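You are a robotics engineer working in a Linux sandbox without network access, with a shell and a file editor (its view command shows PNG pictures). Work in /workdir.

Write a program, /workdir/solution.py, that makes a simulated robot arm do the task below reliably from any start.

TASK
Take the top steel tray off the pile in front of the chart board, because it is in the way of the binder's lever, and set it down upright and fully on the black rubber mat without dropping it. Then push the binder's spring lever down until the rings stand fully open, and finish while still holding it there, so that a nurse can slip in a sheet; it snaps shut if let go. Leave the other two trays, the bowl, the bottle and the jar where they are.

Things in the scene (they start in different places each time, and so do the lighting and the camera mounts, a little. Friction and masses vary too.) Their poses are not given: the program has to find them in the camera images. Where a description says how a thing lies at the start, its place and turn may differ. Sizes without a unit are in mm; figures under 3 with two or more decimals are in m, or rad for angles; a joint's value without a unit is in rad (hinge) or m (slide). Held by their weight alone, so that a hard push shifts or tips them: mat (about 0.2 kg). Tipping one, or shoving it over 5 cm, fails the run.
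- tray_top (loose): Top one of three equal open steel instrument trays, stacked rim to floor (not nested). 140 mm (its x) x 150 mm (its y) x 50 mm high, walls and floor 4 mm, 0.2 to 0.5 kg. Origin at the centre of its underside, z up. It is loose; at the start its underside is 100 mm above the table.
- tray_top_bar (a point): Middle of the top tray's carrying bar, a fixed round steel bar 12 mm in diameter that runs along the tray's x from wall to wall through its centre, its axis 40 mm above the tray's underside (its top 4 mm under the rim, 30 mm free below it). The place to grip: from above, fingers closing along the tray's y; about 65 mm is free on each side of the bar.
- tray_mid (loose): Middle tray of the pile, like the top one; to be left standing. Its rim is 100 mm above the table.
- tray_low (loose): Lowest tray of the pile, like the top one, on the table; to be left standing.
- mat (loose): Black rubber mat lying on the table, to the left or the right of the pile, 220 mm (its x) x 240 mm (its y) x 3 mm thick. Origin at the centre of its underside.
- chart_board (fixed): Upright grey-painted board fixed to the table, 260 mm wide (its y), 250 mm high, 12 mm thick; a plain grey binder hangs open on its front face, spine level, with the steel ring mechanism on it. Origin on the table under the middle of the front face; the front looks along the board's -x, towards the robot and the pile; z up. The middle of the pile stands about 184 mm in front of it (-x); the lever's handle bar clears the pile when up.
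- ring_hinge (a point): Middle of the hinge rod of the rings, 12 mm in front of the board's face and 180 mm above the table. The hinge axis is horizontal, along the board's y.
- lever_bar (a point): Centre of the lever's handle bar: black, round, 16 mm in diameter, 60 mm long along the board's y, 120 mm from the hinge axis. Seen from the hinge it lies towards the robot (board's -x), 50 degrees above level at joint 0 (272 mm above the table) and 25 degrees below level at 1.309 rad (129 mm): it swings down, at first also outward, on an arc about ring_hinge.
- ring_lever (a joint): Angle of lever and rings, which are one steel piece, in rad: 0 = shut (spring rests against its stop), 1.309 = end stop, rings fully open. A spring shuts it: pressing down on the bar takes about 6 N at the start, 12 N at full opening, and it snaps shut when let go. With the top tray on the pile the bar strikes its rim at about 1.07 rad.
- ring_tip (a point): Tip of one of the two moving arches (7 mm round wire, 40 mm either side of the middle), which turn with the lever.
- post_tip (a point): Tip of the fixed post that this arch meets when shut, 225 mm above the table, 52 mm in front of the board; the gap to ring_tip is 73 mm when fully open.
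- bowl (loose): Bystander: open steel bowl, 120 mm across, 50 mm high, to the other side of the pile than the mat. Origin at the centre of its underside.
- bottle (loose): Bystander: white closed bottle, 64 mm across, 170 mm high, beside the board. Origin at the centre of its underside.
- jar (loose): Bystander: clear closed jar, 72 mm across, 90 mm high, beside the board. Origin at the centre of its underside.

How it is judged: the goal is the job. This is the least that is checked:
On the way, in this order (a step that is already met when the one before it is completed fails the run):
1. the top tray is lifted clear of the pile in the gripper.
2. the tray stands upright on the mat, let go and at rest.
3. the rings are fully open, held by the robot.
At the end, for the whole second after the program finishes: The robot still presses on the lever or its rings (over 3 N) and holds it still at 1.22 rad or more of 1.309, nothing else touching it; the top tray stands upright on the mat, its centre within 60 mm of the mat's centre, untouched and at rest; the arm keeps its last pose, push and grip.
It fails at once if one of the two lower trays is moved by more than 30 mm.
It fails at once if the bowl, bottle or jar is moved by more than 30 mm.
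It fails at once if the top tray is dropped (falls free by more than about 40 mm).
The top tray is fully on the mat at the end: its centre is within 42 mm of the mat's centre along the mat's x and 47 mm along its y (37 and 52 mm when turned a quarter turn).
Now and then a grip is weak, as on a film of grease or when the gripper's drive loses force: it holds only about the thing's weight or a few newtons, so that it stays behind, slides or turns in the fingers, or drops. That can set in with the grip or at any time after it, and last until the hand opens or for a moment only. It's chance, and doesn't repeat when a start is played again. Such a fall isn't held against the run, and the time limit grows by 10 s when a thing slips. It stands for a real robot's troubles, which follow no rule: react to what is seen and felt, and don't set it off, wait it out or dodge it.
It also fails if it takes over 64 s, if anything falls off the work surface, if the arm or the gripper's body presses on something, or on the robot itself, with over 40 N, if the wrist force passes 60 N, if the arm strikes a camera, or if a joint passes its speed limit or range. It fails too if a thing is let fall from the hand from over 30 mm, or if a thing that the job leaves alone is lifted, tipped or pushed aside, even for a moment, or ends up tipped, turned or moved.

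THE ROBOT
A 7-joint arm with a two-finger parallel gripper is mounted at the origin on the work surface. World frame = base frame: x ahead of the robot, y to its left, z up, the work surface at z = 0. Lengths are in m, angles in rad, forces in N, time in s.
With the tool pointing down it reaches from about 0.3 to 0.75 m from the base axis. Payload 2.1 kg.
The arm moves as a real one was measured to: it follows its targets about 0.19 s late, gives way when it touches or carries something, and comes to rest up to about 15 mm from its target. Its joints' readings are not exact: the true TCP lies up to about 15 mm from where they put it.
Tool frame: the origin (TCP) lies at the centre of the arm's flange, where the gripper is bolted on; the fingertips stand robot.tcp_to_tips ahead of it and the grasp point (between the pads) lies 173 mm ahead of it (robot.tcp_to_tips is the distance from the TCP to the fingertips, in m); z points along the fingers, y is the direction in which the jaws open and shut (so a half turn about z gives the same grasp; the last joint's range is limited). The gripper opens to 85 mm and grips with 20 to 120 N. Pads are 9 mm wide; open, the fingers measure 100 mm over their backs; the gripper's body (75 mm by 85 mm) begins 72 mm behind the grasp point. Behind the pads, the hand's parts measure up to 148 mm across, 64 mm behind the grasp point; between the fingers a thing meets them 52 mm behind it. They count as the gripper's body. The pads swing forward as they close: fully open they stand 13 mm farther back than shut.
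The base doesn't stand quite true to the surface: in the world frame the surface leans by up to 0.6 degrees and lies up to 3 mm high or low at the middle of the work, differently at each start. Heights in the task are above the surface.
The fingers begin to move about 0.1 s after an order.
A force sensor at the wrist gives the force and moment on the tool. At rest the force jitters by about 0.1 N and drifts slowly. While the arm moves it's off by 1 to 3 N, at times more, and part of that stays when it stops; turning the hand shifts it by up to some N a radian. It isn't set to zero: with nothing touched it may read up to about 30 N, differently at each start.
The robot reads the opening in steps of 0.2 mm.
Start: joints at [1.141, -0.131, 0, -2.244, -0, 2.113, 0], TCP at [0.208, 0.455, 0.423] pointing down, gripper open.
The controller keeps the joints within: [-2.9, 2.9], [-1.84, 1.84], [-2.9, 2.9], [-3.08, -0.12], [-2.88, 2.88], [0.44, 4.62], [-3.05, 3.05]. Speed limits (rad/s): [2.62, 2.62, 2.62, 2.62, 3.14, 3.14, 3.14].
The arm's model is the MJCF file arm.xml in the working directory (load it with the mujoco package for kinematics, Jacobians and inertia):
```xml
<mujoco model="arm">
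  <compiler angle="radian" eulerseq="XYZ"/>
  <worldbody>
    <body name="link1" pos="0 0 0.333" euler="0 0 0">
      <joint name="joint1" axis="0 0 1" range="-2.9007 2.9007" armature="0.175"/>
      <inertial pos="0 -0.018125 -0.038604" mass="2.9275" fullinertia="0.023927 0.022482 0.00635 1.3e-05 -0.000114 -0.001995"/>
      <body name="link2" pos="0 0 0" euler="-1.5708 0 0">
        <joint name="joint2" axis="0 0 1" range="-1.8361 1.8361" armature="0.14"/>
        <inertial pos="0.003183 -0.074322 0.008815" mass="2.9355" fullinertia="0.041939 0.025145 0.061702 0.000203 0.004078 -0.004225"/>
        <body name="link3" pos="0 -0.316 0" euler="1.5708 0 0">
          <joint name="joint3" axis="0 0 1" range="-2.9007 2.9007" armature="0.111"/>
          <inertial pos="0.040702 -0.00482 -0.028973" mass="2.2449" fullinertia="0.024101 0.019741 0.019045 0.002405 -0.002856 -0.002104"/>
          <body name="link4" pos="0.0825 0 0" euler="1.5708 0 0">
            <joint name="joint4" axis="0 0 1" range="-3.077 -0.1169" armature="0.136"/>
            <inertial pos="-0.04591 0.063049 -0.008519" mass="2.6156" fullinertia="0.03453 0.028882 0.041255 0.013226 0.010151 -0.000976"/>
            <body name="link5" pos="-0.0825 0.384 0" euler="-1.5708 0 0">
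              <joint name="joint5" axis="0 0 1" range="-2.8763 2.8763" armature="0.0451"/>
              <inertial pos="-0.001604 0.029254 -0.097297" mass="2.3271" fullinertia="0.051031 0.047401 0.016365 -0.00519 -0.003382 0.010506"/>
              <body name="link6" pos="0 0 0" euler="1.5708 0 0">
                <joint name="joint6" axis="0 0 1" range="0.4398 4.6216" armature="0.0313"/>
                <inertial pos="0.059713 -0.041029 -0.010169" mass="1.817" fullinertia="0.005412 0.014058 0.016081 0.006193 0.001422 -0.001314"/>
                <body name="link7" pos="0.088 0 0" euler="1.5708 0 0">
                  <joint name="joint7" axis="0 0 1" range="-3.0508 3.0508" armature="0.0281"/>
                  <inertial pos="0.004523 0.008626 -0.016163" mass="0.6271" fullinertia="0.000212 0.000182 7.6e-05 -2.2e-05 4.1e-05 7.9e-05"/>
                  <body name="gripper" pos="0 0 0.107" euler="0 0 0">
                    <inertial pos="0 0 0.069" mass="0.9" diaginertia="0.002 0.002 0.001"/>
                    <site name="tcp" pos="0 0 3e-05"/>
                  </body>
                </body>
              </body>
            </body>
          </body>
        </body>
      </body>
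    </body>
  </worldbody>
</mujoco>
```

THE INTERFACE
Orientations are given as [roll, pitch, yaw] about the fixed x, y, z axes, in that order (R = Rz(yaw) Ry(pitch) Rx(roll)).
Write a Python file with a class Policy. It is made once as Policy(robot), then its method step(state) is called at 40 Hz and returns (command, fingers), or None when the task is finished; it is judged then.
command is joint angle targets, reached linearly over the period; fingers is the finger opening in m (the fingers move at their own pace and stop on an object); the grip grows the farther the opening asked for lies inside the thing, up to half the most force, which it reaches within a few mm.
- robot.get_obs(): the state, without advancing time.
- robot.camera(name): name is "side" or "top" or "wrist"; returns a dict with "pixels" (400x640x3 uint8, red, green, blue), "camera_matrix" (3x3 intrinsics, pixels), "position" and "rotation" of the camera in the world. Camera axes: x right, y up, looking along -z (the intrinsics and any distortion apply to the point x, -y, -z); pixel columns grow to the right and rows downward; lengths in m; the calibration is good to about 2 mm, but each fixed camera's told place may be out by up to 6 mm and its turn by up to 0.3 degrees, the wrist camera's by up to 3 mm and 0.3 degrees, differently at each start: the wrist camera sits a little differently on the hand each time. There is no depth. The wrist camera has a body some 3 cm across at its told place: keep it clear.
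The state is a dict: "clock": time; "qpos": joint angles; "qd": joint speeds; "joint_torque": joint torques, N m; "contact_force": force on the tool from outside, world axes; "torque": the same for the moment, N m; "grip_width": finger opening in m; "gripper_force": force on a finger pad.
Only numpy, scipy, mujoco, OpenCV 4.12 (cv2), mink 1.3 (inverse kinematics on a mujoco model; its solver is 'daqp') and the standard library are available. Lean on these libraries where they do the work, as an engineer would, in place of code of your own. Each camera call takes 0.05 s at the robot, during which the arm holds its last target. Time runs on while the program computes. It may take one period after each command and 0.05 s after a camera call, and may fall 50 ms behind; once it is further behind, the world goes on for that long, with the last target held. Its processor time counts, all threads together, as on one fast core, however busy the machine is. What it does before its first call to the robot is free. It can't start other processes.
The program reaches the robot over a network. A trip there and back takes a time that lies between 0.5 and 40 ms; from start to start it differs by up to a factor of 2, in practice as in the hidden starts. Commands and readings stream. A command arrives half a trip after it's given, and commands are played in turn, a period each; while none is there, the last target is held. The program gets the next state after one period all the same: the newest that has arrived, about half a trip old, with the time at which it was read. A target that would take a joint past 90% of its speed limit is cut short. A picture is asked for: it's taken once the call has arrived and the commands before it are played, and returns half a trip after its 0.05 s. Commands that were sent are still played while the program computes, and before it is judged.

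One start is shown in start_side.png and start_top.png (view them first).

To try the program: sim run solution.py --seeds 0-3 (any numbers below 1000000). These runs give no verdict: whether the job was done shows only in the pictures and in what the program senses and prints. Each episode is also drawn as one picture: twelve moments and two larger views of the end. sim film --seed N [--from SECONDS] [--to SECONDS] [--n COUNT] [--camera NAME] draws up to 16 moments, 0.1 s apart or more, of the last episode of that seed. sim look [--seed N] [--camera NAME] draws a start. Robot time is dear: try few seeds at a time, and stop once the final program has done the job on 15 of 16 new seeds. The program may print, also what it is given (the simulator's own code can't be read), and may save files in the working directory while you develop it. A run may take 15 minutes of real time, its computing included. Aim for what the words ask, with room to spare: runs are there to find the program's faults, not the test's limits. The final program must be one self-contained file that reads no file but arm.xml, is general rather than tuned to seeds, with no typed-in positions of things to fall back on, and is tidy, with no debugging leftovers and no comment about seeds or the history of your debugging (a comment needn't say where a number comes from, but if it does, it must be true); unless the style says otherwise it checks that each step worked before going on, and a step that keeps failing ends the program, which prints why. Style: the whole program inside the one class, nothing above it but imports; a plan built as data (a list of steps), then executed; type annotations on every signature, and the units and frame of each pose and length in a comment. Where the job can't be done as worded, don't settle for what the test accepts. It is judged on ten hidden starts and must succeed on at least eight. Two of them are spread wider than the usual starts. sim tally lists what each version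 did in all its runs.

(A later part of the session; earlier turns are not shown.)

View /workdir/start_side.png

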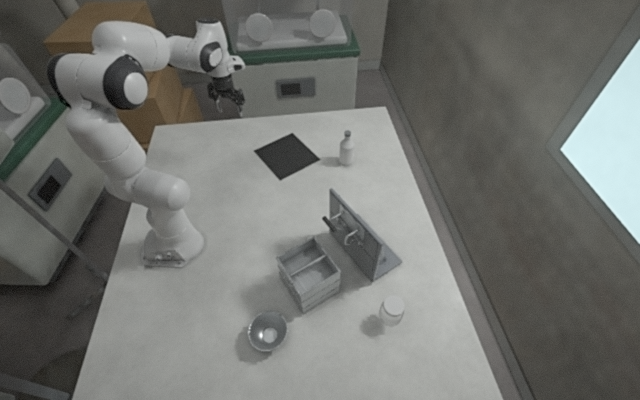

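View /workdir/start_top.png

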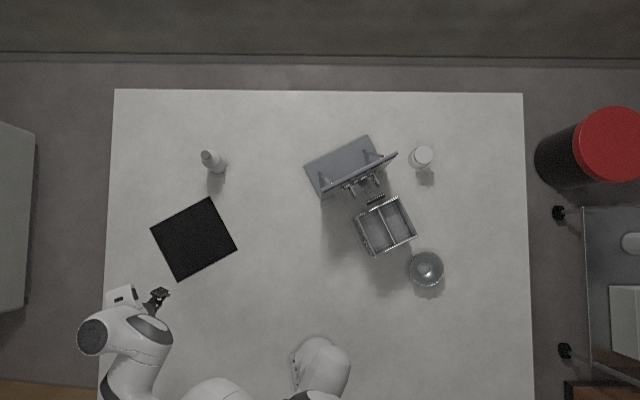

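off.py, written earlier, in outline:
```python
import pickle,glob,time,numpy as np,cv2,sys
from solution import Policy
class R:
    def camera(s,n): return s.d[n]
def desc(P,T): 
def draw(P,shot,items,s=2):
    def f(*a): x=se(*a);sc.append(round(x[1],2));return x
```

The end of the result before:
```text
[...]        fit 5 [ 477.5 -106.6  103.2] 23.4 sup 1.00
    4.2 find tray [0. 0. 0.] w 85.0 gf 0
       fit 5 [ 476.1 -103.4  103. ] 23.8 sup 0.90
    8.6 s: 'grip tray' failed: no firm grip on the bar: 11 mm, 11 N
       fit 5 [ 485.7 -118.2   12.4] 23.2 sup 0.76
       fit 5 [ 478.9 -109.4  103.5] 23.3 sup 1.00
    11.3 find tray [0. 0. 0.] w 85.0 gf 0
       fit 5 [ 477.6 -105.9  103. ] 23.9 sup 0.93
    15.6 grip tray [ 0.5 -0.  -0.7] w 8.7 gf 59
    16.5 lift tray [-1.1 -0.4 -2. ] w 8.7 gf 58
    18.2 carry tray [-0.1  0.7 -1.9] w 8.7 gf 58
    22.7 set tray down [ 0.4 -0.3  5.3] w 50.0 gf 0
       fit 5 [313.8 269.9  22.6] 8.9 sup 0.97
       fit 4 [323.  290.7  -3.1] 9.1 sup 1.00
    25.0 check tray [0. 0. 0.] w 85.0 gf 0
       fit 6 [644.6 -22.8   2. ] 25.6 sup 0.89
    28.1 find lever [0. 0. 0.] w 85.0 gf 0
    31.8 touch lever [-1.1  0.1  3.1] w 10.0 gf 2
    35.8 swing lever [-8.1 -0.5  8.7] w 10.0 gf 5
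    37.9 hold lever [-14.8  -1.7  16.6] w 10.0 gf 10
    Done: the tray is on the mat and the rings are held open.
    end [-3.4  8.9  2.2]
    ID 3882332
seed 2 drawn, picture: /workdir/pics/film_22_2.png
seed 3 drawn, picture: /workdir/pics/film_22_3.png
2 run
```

```bash
cd /workdir; cat > show.py <<'E'
import sys,pickle,numpy as np,cv2
from off import *
P=Policy(R());ims=[]
for s in sys.argv[1:]:
    log,shots,fits=pickle.load(open(f'data/run{s}.pkl','rb'))
    for i,(cur,n,d) in enumerate(shots):
        if n!='wrist': continue
        im=draw(P,d,[(b,T) for j,b,T,su in fits if j==i],2)[0:640,330:1000].copy()
        cv2.putText(im,f'{s} {cur}',(5,20),0,.7,(0,255,255),2);ims.append(im)
while len(ims)%3: ims.append(ims[0]*0)
cv2.imwrite('m.png',np.vstack([np.hstack(ims[i:i+3]) for i in range(0,len(ims),3)]))
E
cat > tr.py <<'E'
import sys,pickle,numpy as np
np.set_printoptions(precision=1,suppress=True,linewidth=180,floatmode='fixed')
log,shots,fits=pickle.load(open(f'data/run{sys.argv[1]}.pkl','rb'))
t0,t1,k=float(sys.argv[2]),float(sys.argv[3]),int(sys.argv[4])
for i,(cur,st,h,g,tr,f,B) in list(enumerate(log))[::k]:
    if t0<st['clock']<t1:
        Rb=B[:3,:3].T
        print('%.2f %-10s'%(st['clock'],cur[:10]),Rb@(h[:3,3]-B[:3,3])*1e3,'err',Rb@(h-log[max(i-8,0)][3])[:3,3]*1e3,'trim',Rb@tr[:3]*1e3,'F',Rb@f,'w %.1f gf %.0f'%(st['grip_width']*1e3,st['gripper_force']))
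E
python show.py 2; python tr.py 3 6 9.2 5;python tr.py 3 18 23 6; python tr.py 3 28 40 8
```

View /workdir/m.png

View /workdir/pics/film_22_2.png

```text
6.03 grip tray  [-182.5   -1.0  208.6] err [ 1.5 -1.0  2.6] trim [-3.5 -1.2  1.3] F [ 0.1 -0.2 -0.1] w 85.0 gf 0
6.15 grip tray  [-182.5   -0.9  208.6] err [ 1.5 -0.9  2.6] trim [-4.1 -0.8  0.3] F [0.0 0.0 0.0] w 85.0 gf 0
6.34 grip tray  [-183.1   -0.5  207.8] err [ 0.9 -0.5  1.8] trim [-4.5 -0.6 -0.4] F [-0.0  0.2  0.1] w 83.5 gf 0
6.47 grip tray  [-183.7   -0.1  206.8] err [ 0.3 -0.1  1.3] trim [-4.7 -0.5 -0.9] F [ 0.1  0.0 -0.0] w 65.3 gf 0
6.59 grip tray  [-184.3    0.3  202.6] err [-0.3  0.0  3.5] trim [-4.4 -0.5 -1.1] F [-0.1  0.2  0.8] w 50.2 gf 0
6.72 grip tray  [-185.1    0.9  190.9] err [-1.1  0.1  7.7] trim [-3.4 -0.4 -0.8] F [0.4 0.9 0.9] w 50.0 gf 0
6.84 grip tray  [-186.1    1.7  171.0] err [-2.1 -0.0 10.1] trim [-2.7 -0.3 -0.6] F [0.2 0.4 0.1] w 50.0 gf 0
6.97 grip tray  [-187.0    2.6  147.7] err [-2.9 -0.0  9.0] trim [-2.0 -0.2 -0.9] F [ 0.3  0.2 -0.5] w 50.0 gf 0
7.09 grip tray  [-187.4    3.4  128.1] err [-3.4  0.2  5.4] trim [-0.8 -0.3 -2.2] F [ 0.3 -0.6 -0.4] w 50.0 gf 0
7.22 grip tray  [-186.9    3.6  117.0] err [-2.9  0.1  0.7] trim [ 0.3 -0.4 -2.7] F [ 0.1 -0.1 -1.4] w 50.0 gf 0
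7.34 grip tray  [-186.5    3.7  113.5] err [-2.4  0.2 -2.4] trim [ 1.2 -0.5 -2.1] F [-0.3 -0.1 -0.6] w 50.0 gf 0
7.47 grip tray  [-185.7    3.7  113.5] err [-1.7  0.2 -2.3] trim [ 1.9 -0.5 -1.3] F [-0.3  0.2 -0.0] w 50.0 gf 0
7.59 grip tray  [-185.1    3.7  113.7] err [-1.1  0.2 -2.1] trim [ 2.3 -0.6 -0.5] F [-0.2 -0.0 -0.2] w 50.0 gf 0
7.72 grip tray  [-184.7    3.6  113.9] err [-0.6  0.2 -1.9] trim [ 2.6 -0.7  0.2] F [-0.4 -0.0 -0.0] w 50.0 gf 0
7.84 grip tray  [-184.1    3.4  114.4] err [-0.1 -0.1 -1.5] trim [ 2.7 -0.7  0.6] F [0.0 0.0 0.0] w 50.0 gf 0
7.97 grip tray  [-183.6    3.1  114.8] err [ 0.4 -0.4 -1.0] trim [ 2.7 -0.7  0.6] F [0.1 0.2 0.1] w 48.5 gf 0
8.09 grip tray  [-183.4    2.9  115.1] err [ 0.7 -0.6 -0.7] trim [ 2.7 -0.7  0.6] F [ 0.3  0.1 -0.0] w 30.3 gf 0
8.22 grip tray  [-183.1    3.1  115.1] err [ 0.9 -0.4 -0.7] trim [ 2.7 -0.7  0.6] F [-0.6 -0.3 -0.5] w 11.7 gf 4
8.34 grip tray  [-182.9    2.9  115.4] err [ 1.2 -0.6 -0.4] trim [ 2.7 -0.7  0.6] F [ 0.4  0.3 -0.5] w 8.7 gf 59
8.47 grip tray  [-182.9    2.9  115.4] err [ 1.2 -0.6 -0.4] trim [ 2.7 -0.7  0.6] F [ 0.0  0.3 -0.4] w 8.7 gf 59
8.59 grip tray  [-182.9    2.9  115.3] err [ 1.2 -0.6 -0.5] trim [ 2.7 -0.7  0.6] F [ 0.0  0.4 -0.9] w 11.0 gf 11
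8.72 grip tray  [-182.9    2.9  115.3] err [ 1.1 -0.6 -0.5] trim [ 2.7 -0.7  0.6] F [-0.0  0.4 -0.8] w 11.0 gf 11
8.84 grip tray  [-182.9    2.9  115.3] err [ 0.0  0.0 -0.0] trim [ 2.7 -0.7  0.6] F [ 0.0  0.4 -0.8] w 11.0 gf 11
8.97 find tray  [-182.9    2.9  115.3] err [ 0.0  0.0 -0.0] trim [ 2.7 -0.7  0.6] F [-0.0 -0.0  0.0] w 11.0 gf 11
9.09 find tray  [-182.5    2.6  115.7] err [ 0.4 -0.3  0.1] trim [ 2.7 -0.7  0.6] F [0.3 0.0 0.5] w 26.9 gf 0
18.08 carry tray [-185.7  405.9  211.4] err [-7.9 -3.3 -6.3] trim [1.3 0.0 2.2] F [ 0.3  1.1 -1.8] w 8.7 gf 58
18.23 set tray d [-184.3  416.8  211.7] err [-6.9 -2.6 -6.1] trim [4.3 0.6 4.7] F [ 0.8 -0.7  0.1] w 8.7 gf 58
18.38 set tray d [-179.8  417.3  212.7] err [-2.4 -2.9 -4.8] trim [6.1 1.7 7.0] F [ 1.1 -0.3  0.6] w 8.7 gf 58
18.53 set tray d [-177.6  416.2  208.9] err [-0.2 -4.0  1.6] trim [5.1 1.7 6.2] F [ 1.2 -1.2  1.3] w 8.7 gf 58
18.68 set tray d [-172.8  417.7  188.7] err [ 4.6 -2.6 13.0] trim [3.8 1.3 4.6] F [ 1.4 -0.1  2.5] w 8.7 gf 59
18.83 set tray d [-172.2  418.0  144.8] err [ 5.1 -2.3 15.6] trim [2.8 0.9 3.4] F [ 0.4 -0.7  0.9] w 8.7 gf 59
18.98 set tray d [-177.1  416.7   94.6] err [ 0.2 -3.6 10.4] trim [2.0 0.7 2.5] F [ 1.6 -0.5 -0.0] w 8.7 gf 58
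19.13 set tray d [-181.8  415.5   58.1] err [-4.4 -4.7  2.0] trim [2.8 1.9 2.2] F [ 0.6 -1.1 -2.2] w 8.7 gf 58
19.28 set tray d [-183.4  415.1   42.3] err [-6.0 -5.1 -6.5] trim [5.0 3.7 4.0] F [ 0.7 -1.3 -1.3] w 8.7 gf 58
19.43 set tray d [-181.1  416.4   41.9] err [-3.7 -3.9 -6.9] trim [7.0 5.4 6.5] F [ 0.3 -1.5 -0.2] w 8.7 gf 58
19.58 set tray d [-176.4  419.0   44.5] err [ 1.0 -1.3 -4.3] trim [7.4 6.4 8.7] F [ 1.4 -1.2 -0.1] w 8.7 gf 58
19.73 set tray d [-174.2  420.8   46.2] err [ 3.2  0.6 -2.5] trim [ 6.3  6.4 10.1] F [ 1.1 -0.9  0.3] w 8.7 gf 58
19.88 set tray d [-173.4  421.7   47.7] err [ 4.0  1.5 -1.0] trim [ 4.8  5.9 10.8] F [ 1.1 -1.2  0.1] w 8.7 gf 58
20.03 set tray d [-172.6  422.1   49.1] err [4.8 1.9 0.4] trim [ 2.9  5.2 10.8] F [ 0.7 -0.6  0.3] w 8.7 gf 58
20.18 set tray d [-172.3  422.2   49.8] err [5.1 2.0 1.1] trim [ 0.8  4.4 10.5] F [ 0.8 -0.9 -0.1] w 8.7 gf 58
20.33 set tray d [-173.6  421.8   49.6] err [3.8 1.6 0.9] trim [-1.1  3.6 10.1] F [ 0.6 -0.7 -0.2] w 8.7 gf 58
20.48 set tray d [-175.8  421.1   49.0] err [1.6 0.9 0.2] trim [-1.3  3.5 10.0] F [ 0.1 -0.3  0.1] w 8.7 gf 58
20.63 set tray d [-177.7  420.5   48.1] err [-0.3  0.2  0.8] trim [-1.3  3.5 10.0] F [ 0.6 -0.3  0.3] w 8.7 gf 58
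20.78 set tray d [-179.3  419.9   46.8] err [-1.9 -0.3  4.1] trim [-1.3  3.5 10.0] F [-0.1 -0.4  0.2] w 8.7 gf 58
20.93 set tray d [-180.4  419.6   45.1] err [-3.0 -0.6  6.9] trim [-1.3  3.5 10.0] F [ 0.5 -0.3  0.6] w 8.7 gf 58
21.08 set tray d [-181.1  419.4   42.3] err [-3.7 -0.9  8.5] trim [-1.3  3.5 10.0] F [ 0.2 -0.1  0.3] w 8.7 gf 58
21.23 set tray d [-181.4  419.3   38.0] err [-4.1 -0.9  8.8] trim [-1.3  3.5 10.0] F [ 0.7 -0.2  0.4] w 8.7 gf 58
21.38 set tray d [-181.5  419.3   33.3] err [-4.1 -0.9  8.6] trim [-1.3  3.5 10.0] F [ 0.2 -0.0  0.1] w 8.7 gf 58
21.53 set tray d [-181.6  419.4   28.6] err [-4.2 -0.9  8.4] trim [-1.3  3.5 10.0] F [0.5 0.1 0.5] w 8.7 gf 58
21.68 set tray d [-181.7  419.4   24.1] err [-4.3 -0.8  8.3] trim [-1.3  3.5 10.0] F [ 0.1 -0.2  0.6] w 8.7 gf 58
21.83 set tray d [-181.8  419.4   19.6] err [-4.4 -0.8  8.4] trim [-1.3  3.5 10.0] F [ 0.4 -0.4  0.9] w 8.7 gf 59
21.98 set tray d [-181.8  419.3   17.3] err [-4.4 -0.9 10.5] trim [-1.3  3.5 10.0] F [-3.7 -1.5 10.2] w 8.7 gf 60
22.13 set tray d [-181.7  419.4   17.6] err [-4.3 -0.9 15.4] trim [-1.3  3.5 10.0] F [-1.5 -0.9  4.9] w 8.7 gf 59
22.28 set tray d [-181.4  419.6   18.3] err [0.4 0.2 1.0] trim [-1.3  3.5 10.0] F [ 0.2 -0.1  0.9] w 8.7 gf 59
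22.43 set tray d [-180.6  419.8   19.5] err [1.2 0.5 2.2] trim [-1.3  3.5 10.0] F [-0.1  0.0  4.8] w 24.6 gf 0
22.58 set tray d [-178.1  420.6   23.0] err [3.7 1.3 5.7] trim [-1.3  3.5 10.0] F [ 0.2 -0.4  5.4] w 47.1 gf 0
22.73 check tray [-177.1  420.9   24.6] err [4.7 1.6 7.3] trim [-1.3  3.5 10.0] F [ 0.0  0.0 -0.0] w 50.0 gf 0
22.88 check tray [-177.2  420.9   24.6] err [4.6 1.5 7.3] trim [-1.3  3.5 10.0] F [-0.0  0.1 -0.5] w 50.0 gf 0
28.12 find lever [-87.8 -60.7 317.8] err [ 1.3 -0.7  1.1] trim [-3.9  1.8 -1.3] F [-0.4 -0.5 -0.1] w 85.0 gf 0
28.44 touch leve [-92.8 -67.1 318.9] err [ 1.0 -1.1  1.0] trim [-4.4  2.5 -1.9] F [0.1 0.1 0.1] w 76.5 gf 0
28.64 touch leve [-93.7 -64.5 315.6] err [-0.3 -4.0 -0.3] trim [-4.7  3.3 -2.0] F [ 0.2 -0.2  0.1] w 46.6 gf 0
28.84 touch leve [-93.0 -46.4 305.2] err [-1.2 -8.1 -1.9] trim [-3.3  2.5 -1.3] F [-0.1 -0.5  0.5] w 16.5 gf 0
29.04 touch leve [-87.1 -18.6 295.5] err [ 2.8 -6.6 -1.4] trim [-3.6  3.6 -0.2] F [ 0.7 -0.1 -0.3] w 10.0 gf 0
29.24 touch leve [-87.4  -1.1 291.5] err [ 1.7 -0.7 -0.8] trim [-5.1  4.7  0.8] F [ 0.3  1.0 -0.2] w 10.0 gf 0
29.44 touch leve [-89.7   1.1 292.8] err [-0.6  1.1  0.7] trim [-5.3  4.3  0.8] F [0.2 0.2 0.7] w 10.0 gf 0
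29.64 touch leve [-90.4   1.5 293.4] err [-1.2  1.5  1.2] trim [-4.7  3.5  0.2] F [0.3 0.3 0.2] w 10.0 gf 0
29.84 touch leve [-90.6   1.5 292.6] err [-1.5  1.5  0.5] trim [-3.9  2.7 -0.3] F [0.3 0.3 0.2] w 10.0 gf 0
30.04 touch leve [-90.7   1.1 292.2] err [-1.6  1.1  0.0] trim [-3.1  2.0 -0.4] F [0.3 0.2 0.6] w 10.0 gf 0
30.24 touch leve [-90.8   0.9 292.2] err [-1.7  0.9 -0.0] trim [-2.2  1.5 -0.4] F [0.3 0.1 0.5] w 10.0 gf 0
30.44 touch leve [-90.8   0.9 292.2] err [-1.7  0.9  0.0] trim [-1.6  1.2 -0.4] F [ 0.0  0.0 -0.0] w 10.0 gf 0
30.64 touch leve [-90.8   0.9 292.2] err [-1.7  0.9  0.7] trim [-1.6  1.2 -0.4] F [-0.0  0.0 -0.0] w 10.0 gf 0
30.84 touch leve [-90.8   0.8 291.5] err [-1.6  0.8  2.8] trim [-1.6  1.2 -0.4] F [0.1 0.1 0.3] w 10.0 gf 0
31.04 touch leve [-91.0   1.0 289.0] err [-1.8  1.0  3.1] trim [-1.6  1.2 -0.4] F [0.0 0.2 0.2] w 10.0 gf 0
31.24 touch leve [-91.3   1.1 286.3] err [-2.2  1.1  3.2] trim [-1.6  1.2 -0.4] F [-0.1  0.2  0.0] w 10.0 gf 0
31.44 touch leve [-91.5   1.3 283.8] err [-2.4  1.3  3.5] trim [-1.6  1.2 -0.4] F [ 0.1  0.1 -0.3] w 10.0 gf 0
31.64 touch leve [-91.8   1.4 281.2] err [-2.6  1.4  3.7] trim [-1.6  1.2 -0.4] F [-0.0  0.1  0.0] w 10.0 gf 0
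31.84 swing leve [-91.7   1.4 278.2] err [-2.6  1.4  5.8] trim [-1.6  1.2 -7.6] F [-1.1  0.7  3.1] w 10.0 gf 2
32.04 swing leve [-91.7   1.4 278.2] err [-2.6  1.4  0.0] trim [-1.6  1.2 -7.6] F [-1.1  0.7  3.1] w 10.0 gf 1
32.24 swing leve [-91.7   1.4 278.1] err [-2.1  1.4  0.3] trim [-1.6  1.2 -7.7] F [-1.1  0.8  3.3] w 10.0 gf 2
32.44 swing leve [-91.7   1.4 278.0] err [-0.7  1.4  1.5] trim [-1.6  1.2 -8.1] F [-1.4  1.3  5.0] w 10.0 gf 3
32.64 swing leve [-91.9   1.3 277.8] err [2.1 1.3 3.9] trim [-1.6  1.2 -9.4] F [-1.1  2.0  7.2] w 10.0 gf 4
32.84 swing leve [-92.7   1.4 277.0] err [5.5 1.4 7.3] trim [ -1.6   1.2 -12.3] F [-0.6  3.0  9.7] w 10.0 gf 5
33.04 swing leve [-99.2   1.5 271.3] err [4.6 1.5 7.7] trim [ -1.6   1.2 -15.7] F [-2.8  3.0 11.1] w 10.0 gf 5
33.24 swing leve [-109.0    1.8  261.0] err [1.2 1.8 5.7] trim [ -1.6   1.2 -18.8] F [-4.8  4.1 12.0] w 10.0 gf 6
33.44 swing leve [-119.4    2.0  247.0] err [-2.7  2.0  2.0] trim [ -1.6   1.2 -20.1] F [-6.1  3.3 12.2] w 10.0 gf 6
33.64 swing leve [-128.3    2.2  230.8] err [-5.4  2.2 -2.1] trim [ -1.6   1.2 -19.1] F [-6.6  3.8 11.7] w 10.0 gf 6
33.84 swing leve [-134.2    2.4  215.1] err [-6.4  2.4 -4.2] trim [ -1.6   1.2 -16.2] F [-7.0  4.4 10.6] w 10.0 gf 5
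34.04 swing leve [-137.6    2.6  201.3] err [-6.4  2.6 -3.6] trim [ -1.6   1.2 -12.9] F [-7.3  3.3 10.2] w 10.0 gf 5
34.24 swing leve [-139.2    2.8  188.9] err [-6.4  2.8 -1.7] trim [ -1.6   1.2 -10.5] F [-7.4  3.3  9.3] w 10.0 gf 5
34.44 swing leve [-139.6    3.0  176.6] err [-6.8  3.0 -0.4] trim [-1.6  1.2 -9.0] F [-8.8  3.3  9.0] w 10.0 gf 5
34.64 swing leve [-139.0    3.2  165.6] err [-7.5  3.2  0.7] trim [-1.6  1.2 -8.2] F [-8.1  2.8  8.7] w 10.0 gf 5
34.84 swing leve [-137.9    3.4  157.5] err [-8.5  3.4  2.8] trim [-1.6  1.2 -8.5] F [-8.6  2.8  8.5] w 10.0 gf 5
35.04 swing leve [-137.0    3.4  151.4] err [-9.7  3.4  4.6] trim [ -1.6   1.2 -10.2] F [-7.8  3.3  8.5] w 10.0 gf 5
35.24 swing leve [-135.6    3.4  145.3] err [-10.3   3.4   4.2] trim [ -1.6   1.2 -12.4] F [-8.2  3.3  8.3] w 10.0 gf 5
35.44 swing leve [-133.9    3.4  139.2] err [-10.1   3.4   1.7] trim [ -1.6   1.2 -13.7] F [-7.4  3.7  8.7] w 10.0 gf 5
35.64 swing leve [-132.7    3.4  135.3] err [-9.5  3.4 -0.4] trim [ -1.6   1.2 -13.9] F [-7.6  3.4  8.6] w 10.0 gf 5
35.84 hold lever [-132.3    3.4  134.2] err [-9.4  3.4 -1.0] trim [ -1.6   1.2 -13.6] F [-7.6  3.1  8.7] w 10.0 gf 5
36.04 hold lever [-132.2    3.4  134.2] err [-9.4  3.4 -0.9] trim [ -1.6   1.2 -13.6] F [-7.9  3.1  8.6] w 10.0 gf 5
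36.24 hold lever [-132.2    3.4  134.0] err [-9.6  3.4 -0.3] trim [ -1.6   1.2 -13.6] F [-7.8  3.3  8.7] w 10.0 gf 5
36.44 hold lever [-131.6    3.4  132.4] err [-9.8  3.4  0.3] trim [ -1.6   1.2 -13.6] F [-7.9  3.2  8.7] w 10.0 gf 5
36.64 hold lever [-130.7    3.4  130.4] err [-9.8  3.4  0.6] trim [ -1.6   1.2 -13.6] F [-8.6  3.7 10.2] w 10.0 gf 8
36.84 hold lever [-130.6    3.4  130.4] err [-10.5   3.4   2.8] trim [ -1.6   1.2 -13.6] F [-11.7   3.6  12.7] w 10.0 gf 8
37.04 hold lever [-130.6    3.4  130.3] err [-11.3   3.4   5.0] trim [ -1.6   1.2 -13.6] F [-12.2   4.0  13.8] w 10.0 gf 9
37.24 hold lever [-130.6    3.4  130.2] err [-12.1   3.4   7.1] trim [ -1.6   1.2 -13.6] F [-12.8   4.5  14.9] w 10.0 gf 9
37.44 hold lever [-130.6    3.4  130.1] err [-12.9   3.4   9.3] trim [ -1.6   1.2 -13.6] F [-13.6   4.7  16.3] w 10.0 gf 10
37.64 hold lever [-130.6    3.4  130.0] err [-13.1   3.4   9.8] trim [ -1.6   1.2 -13.6] F [-14.0   4.8  16.6] w 10.0 gf 10
37.84 hold lever [-130.6    3.4  130.0] err [-13.1   3.4   9.8] trim [ -1.6   1.2 -13.6] F [-14.1   4.9  16.6] w 10.0 gf 10
```

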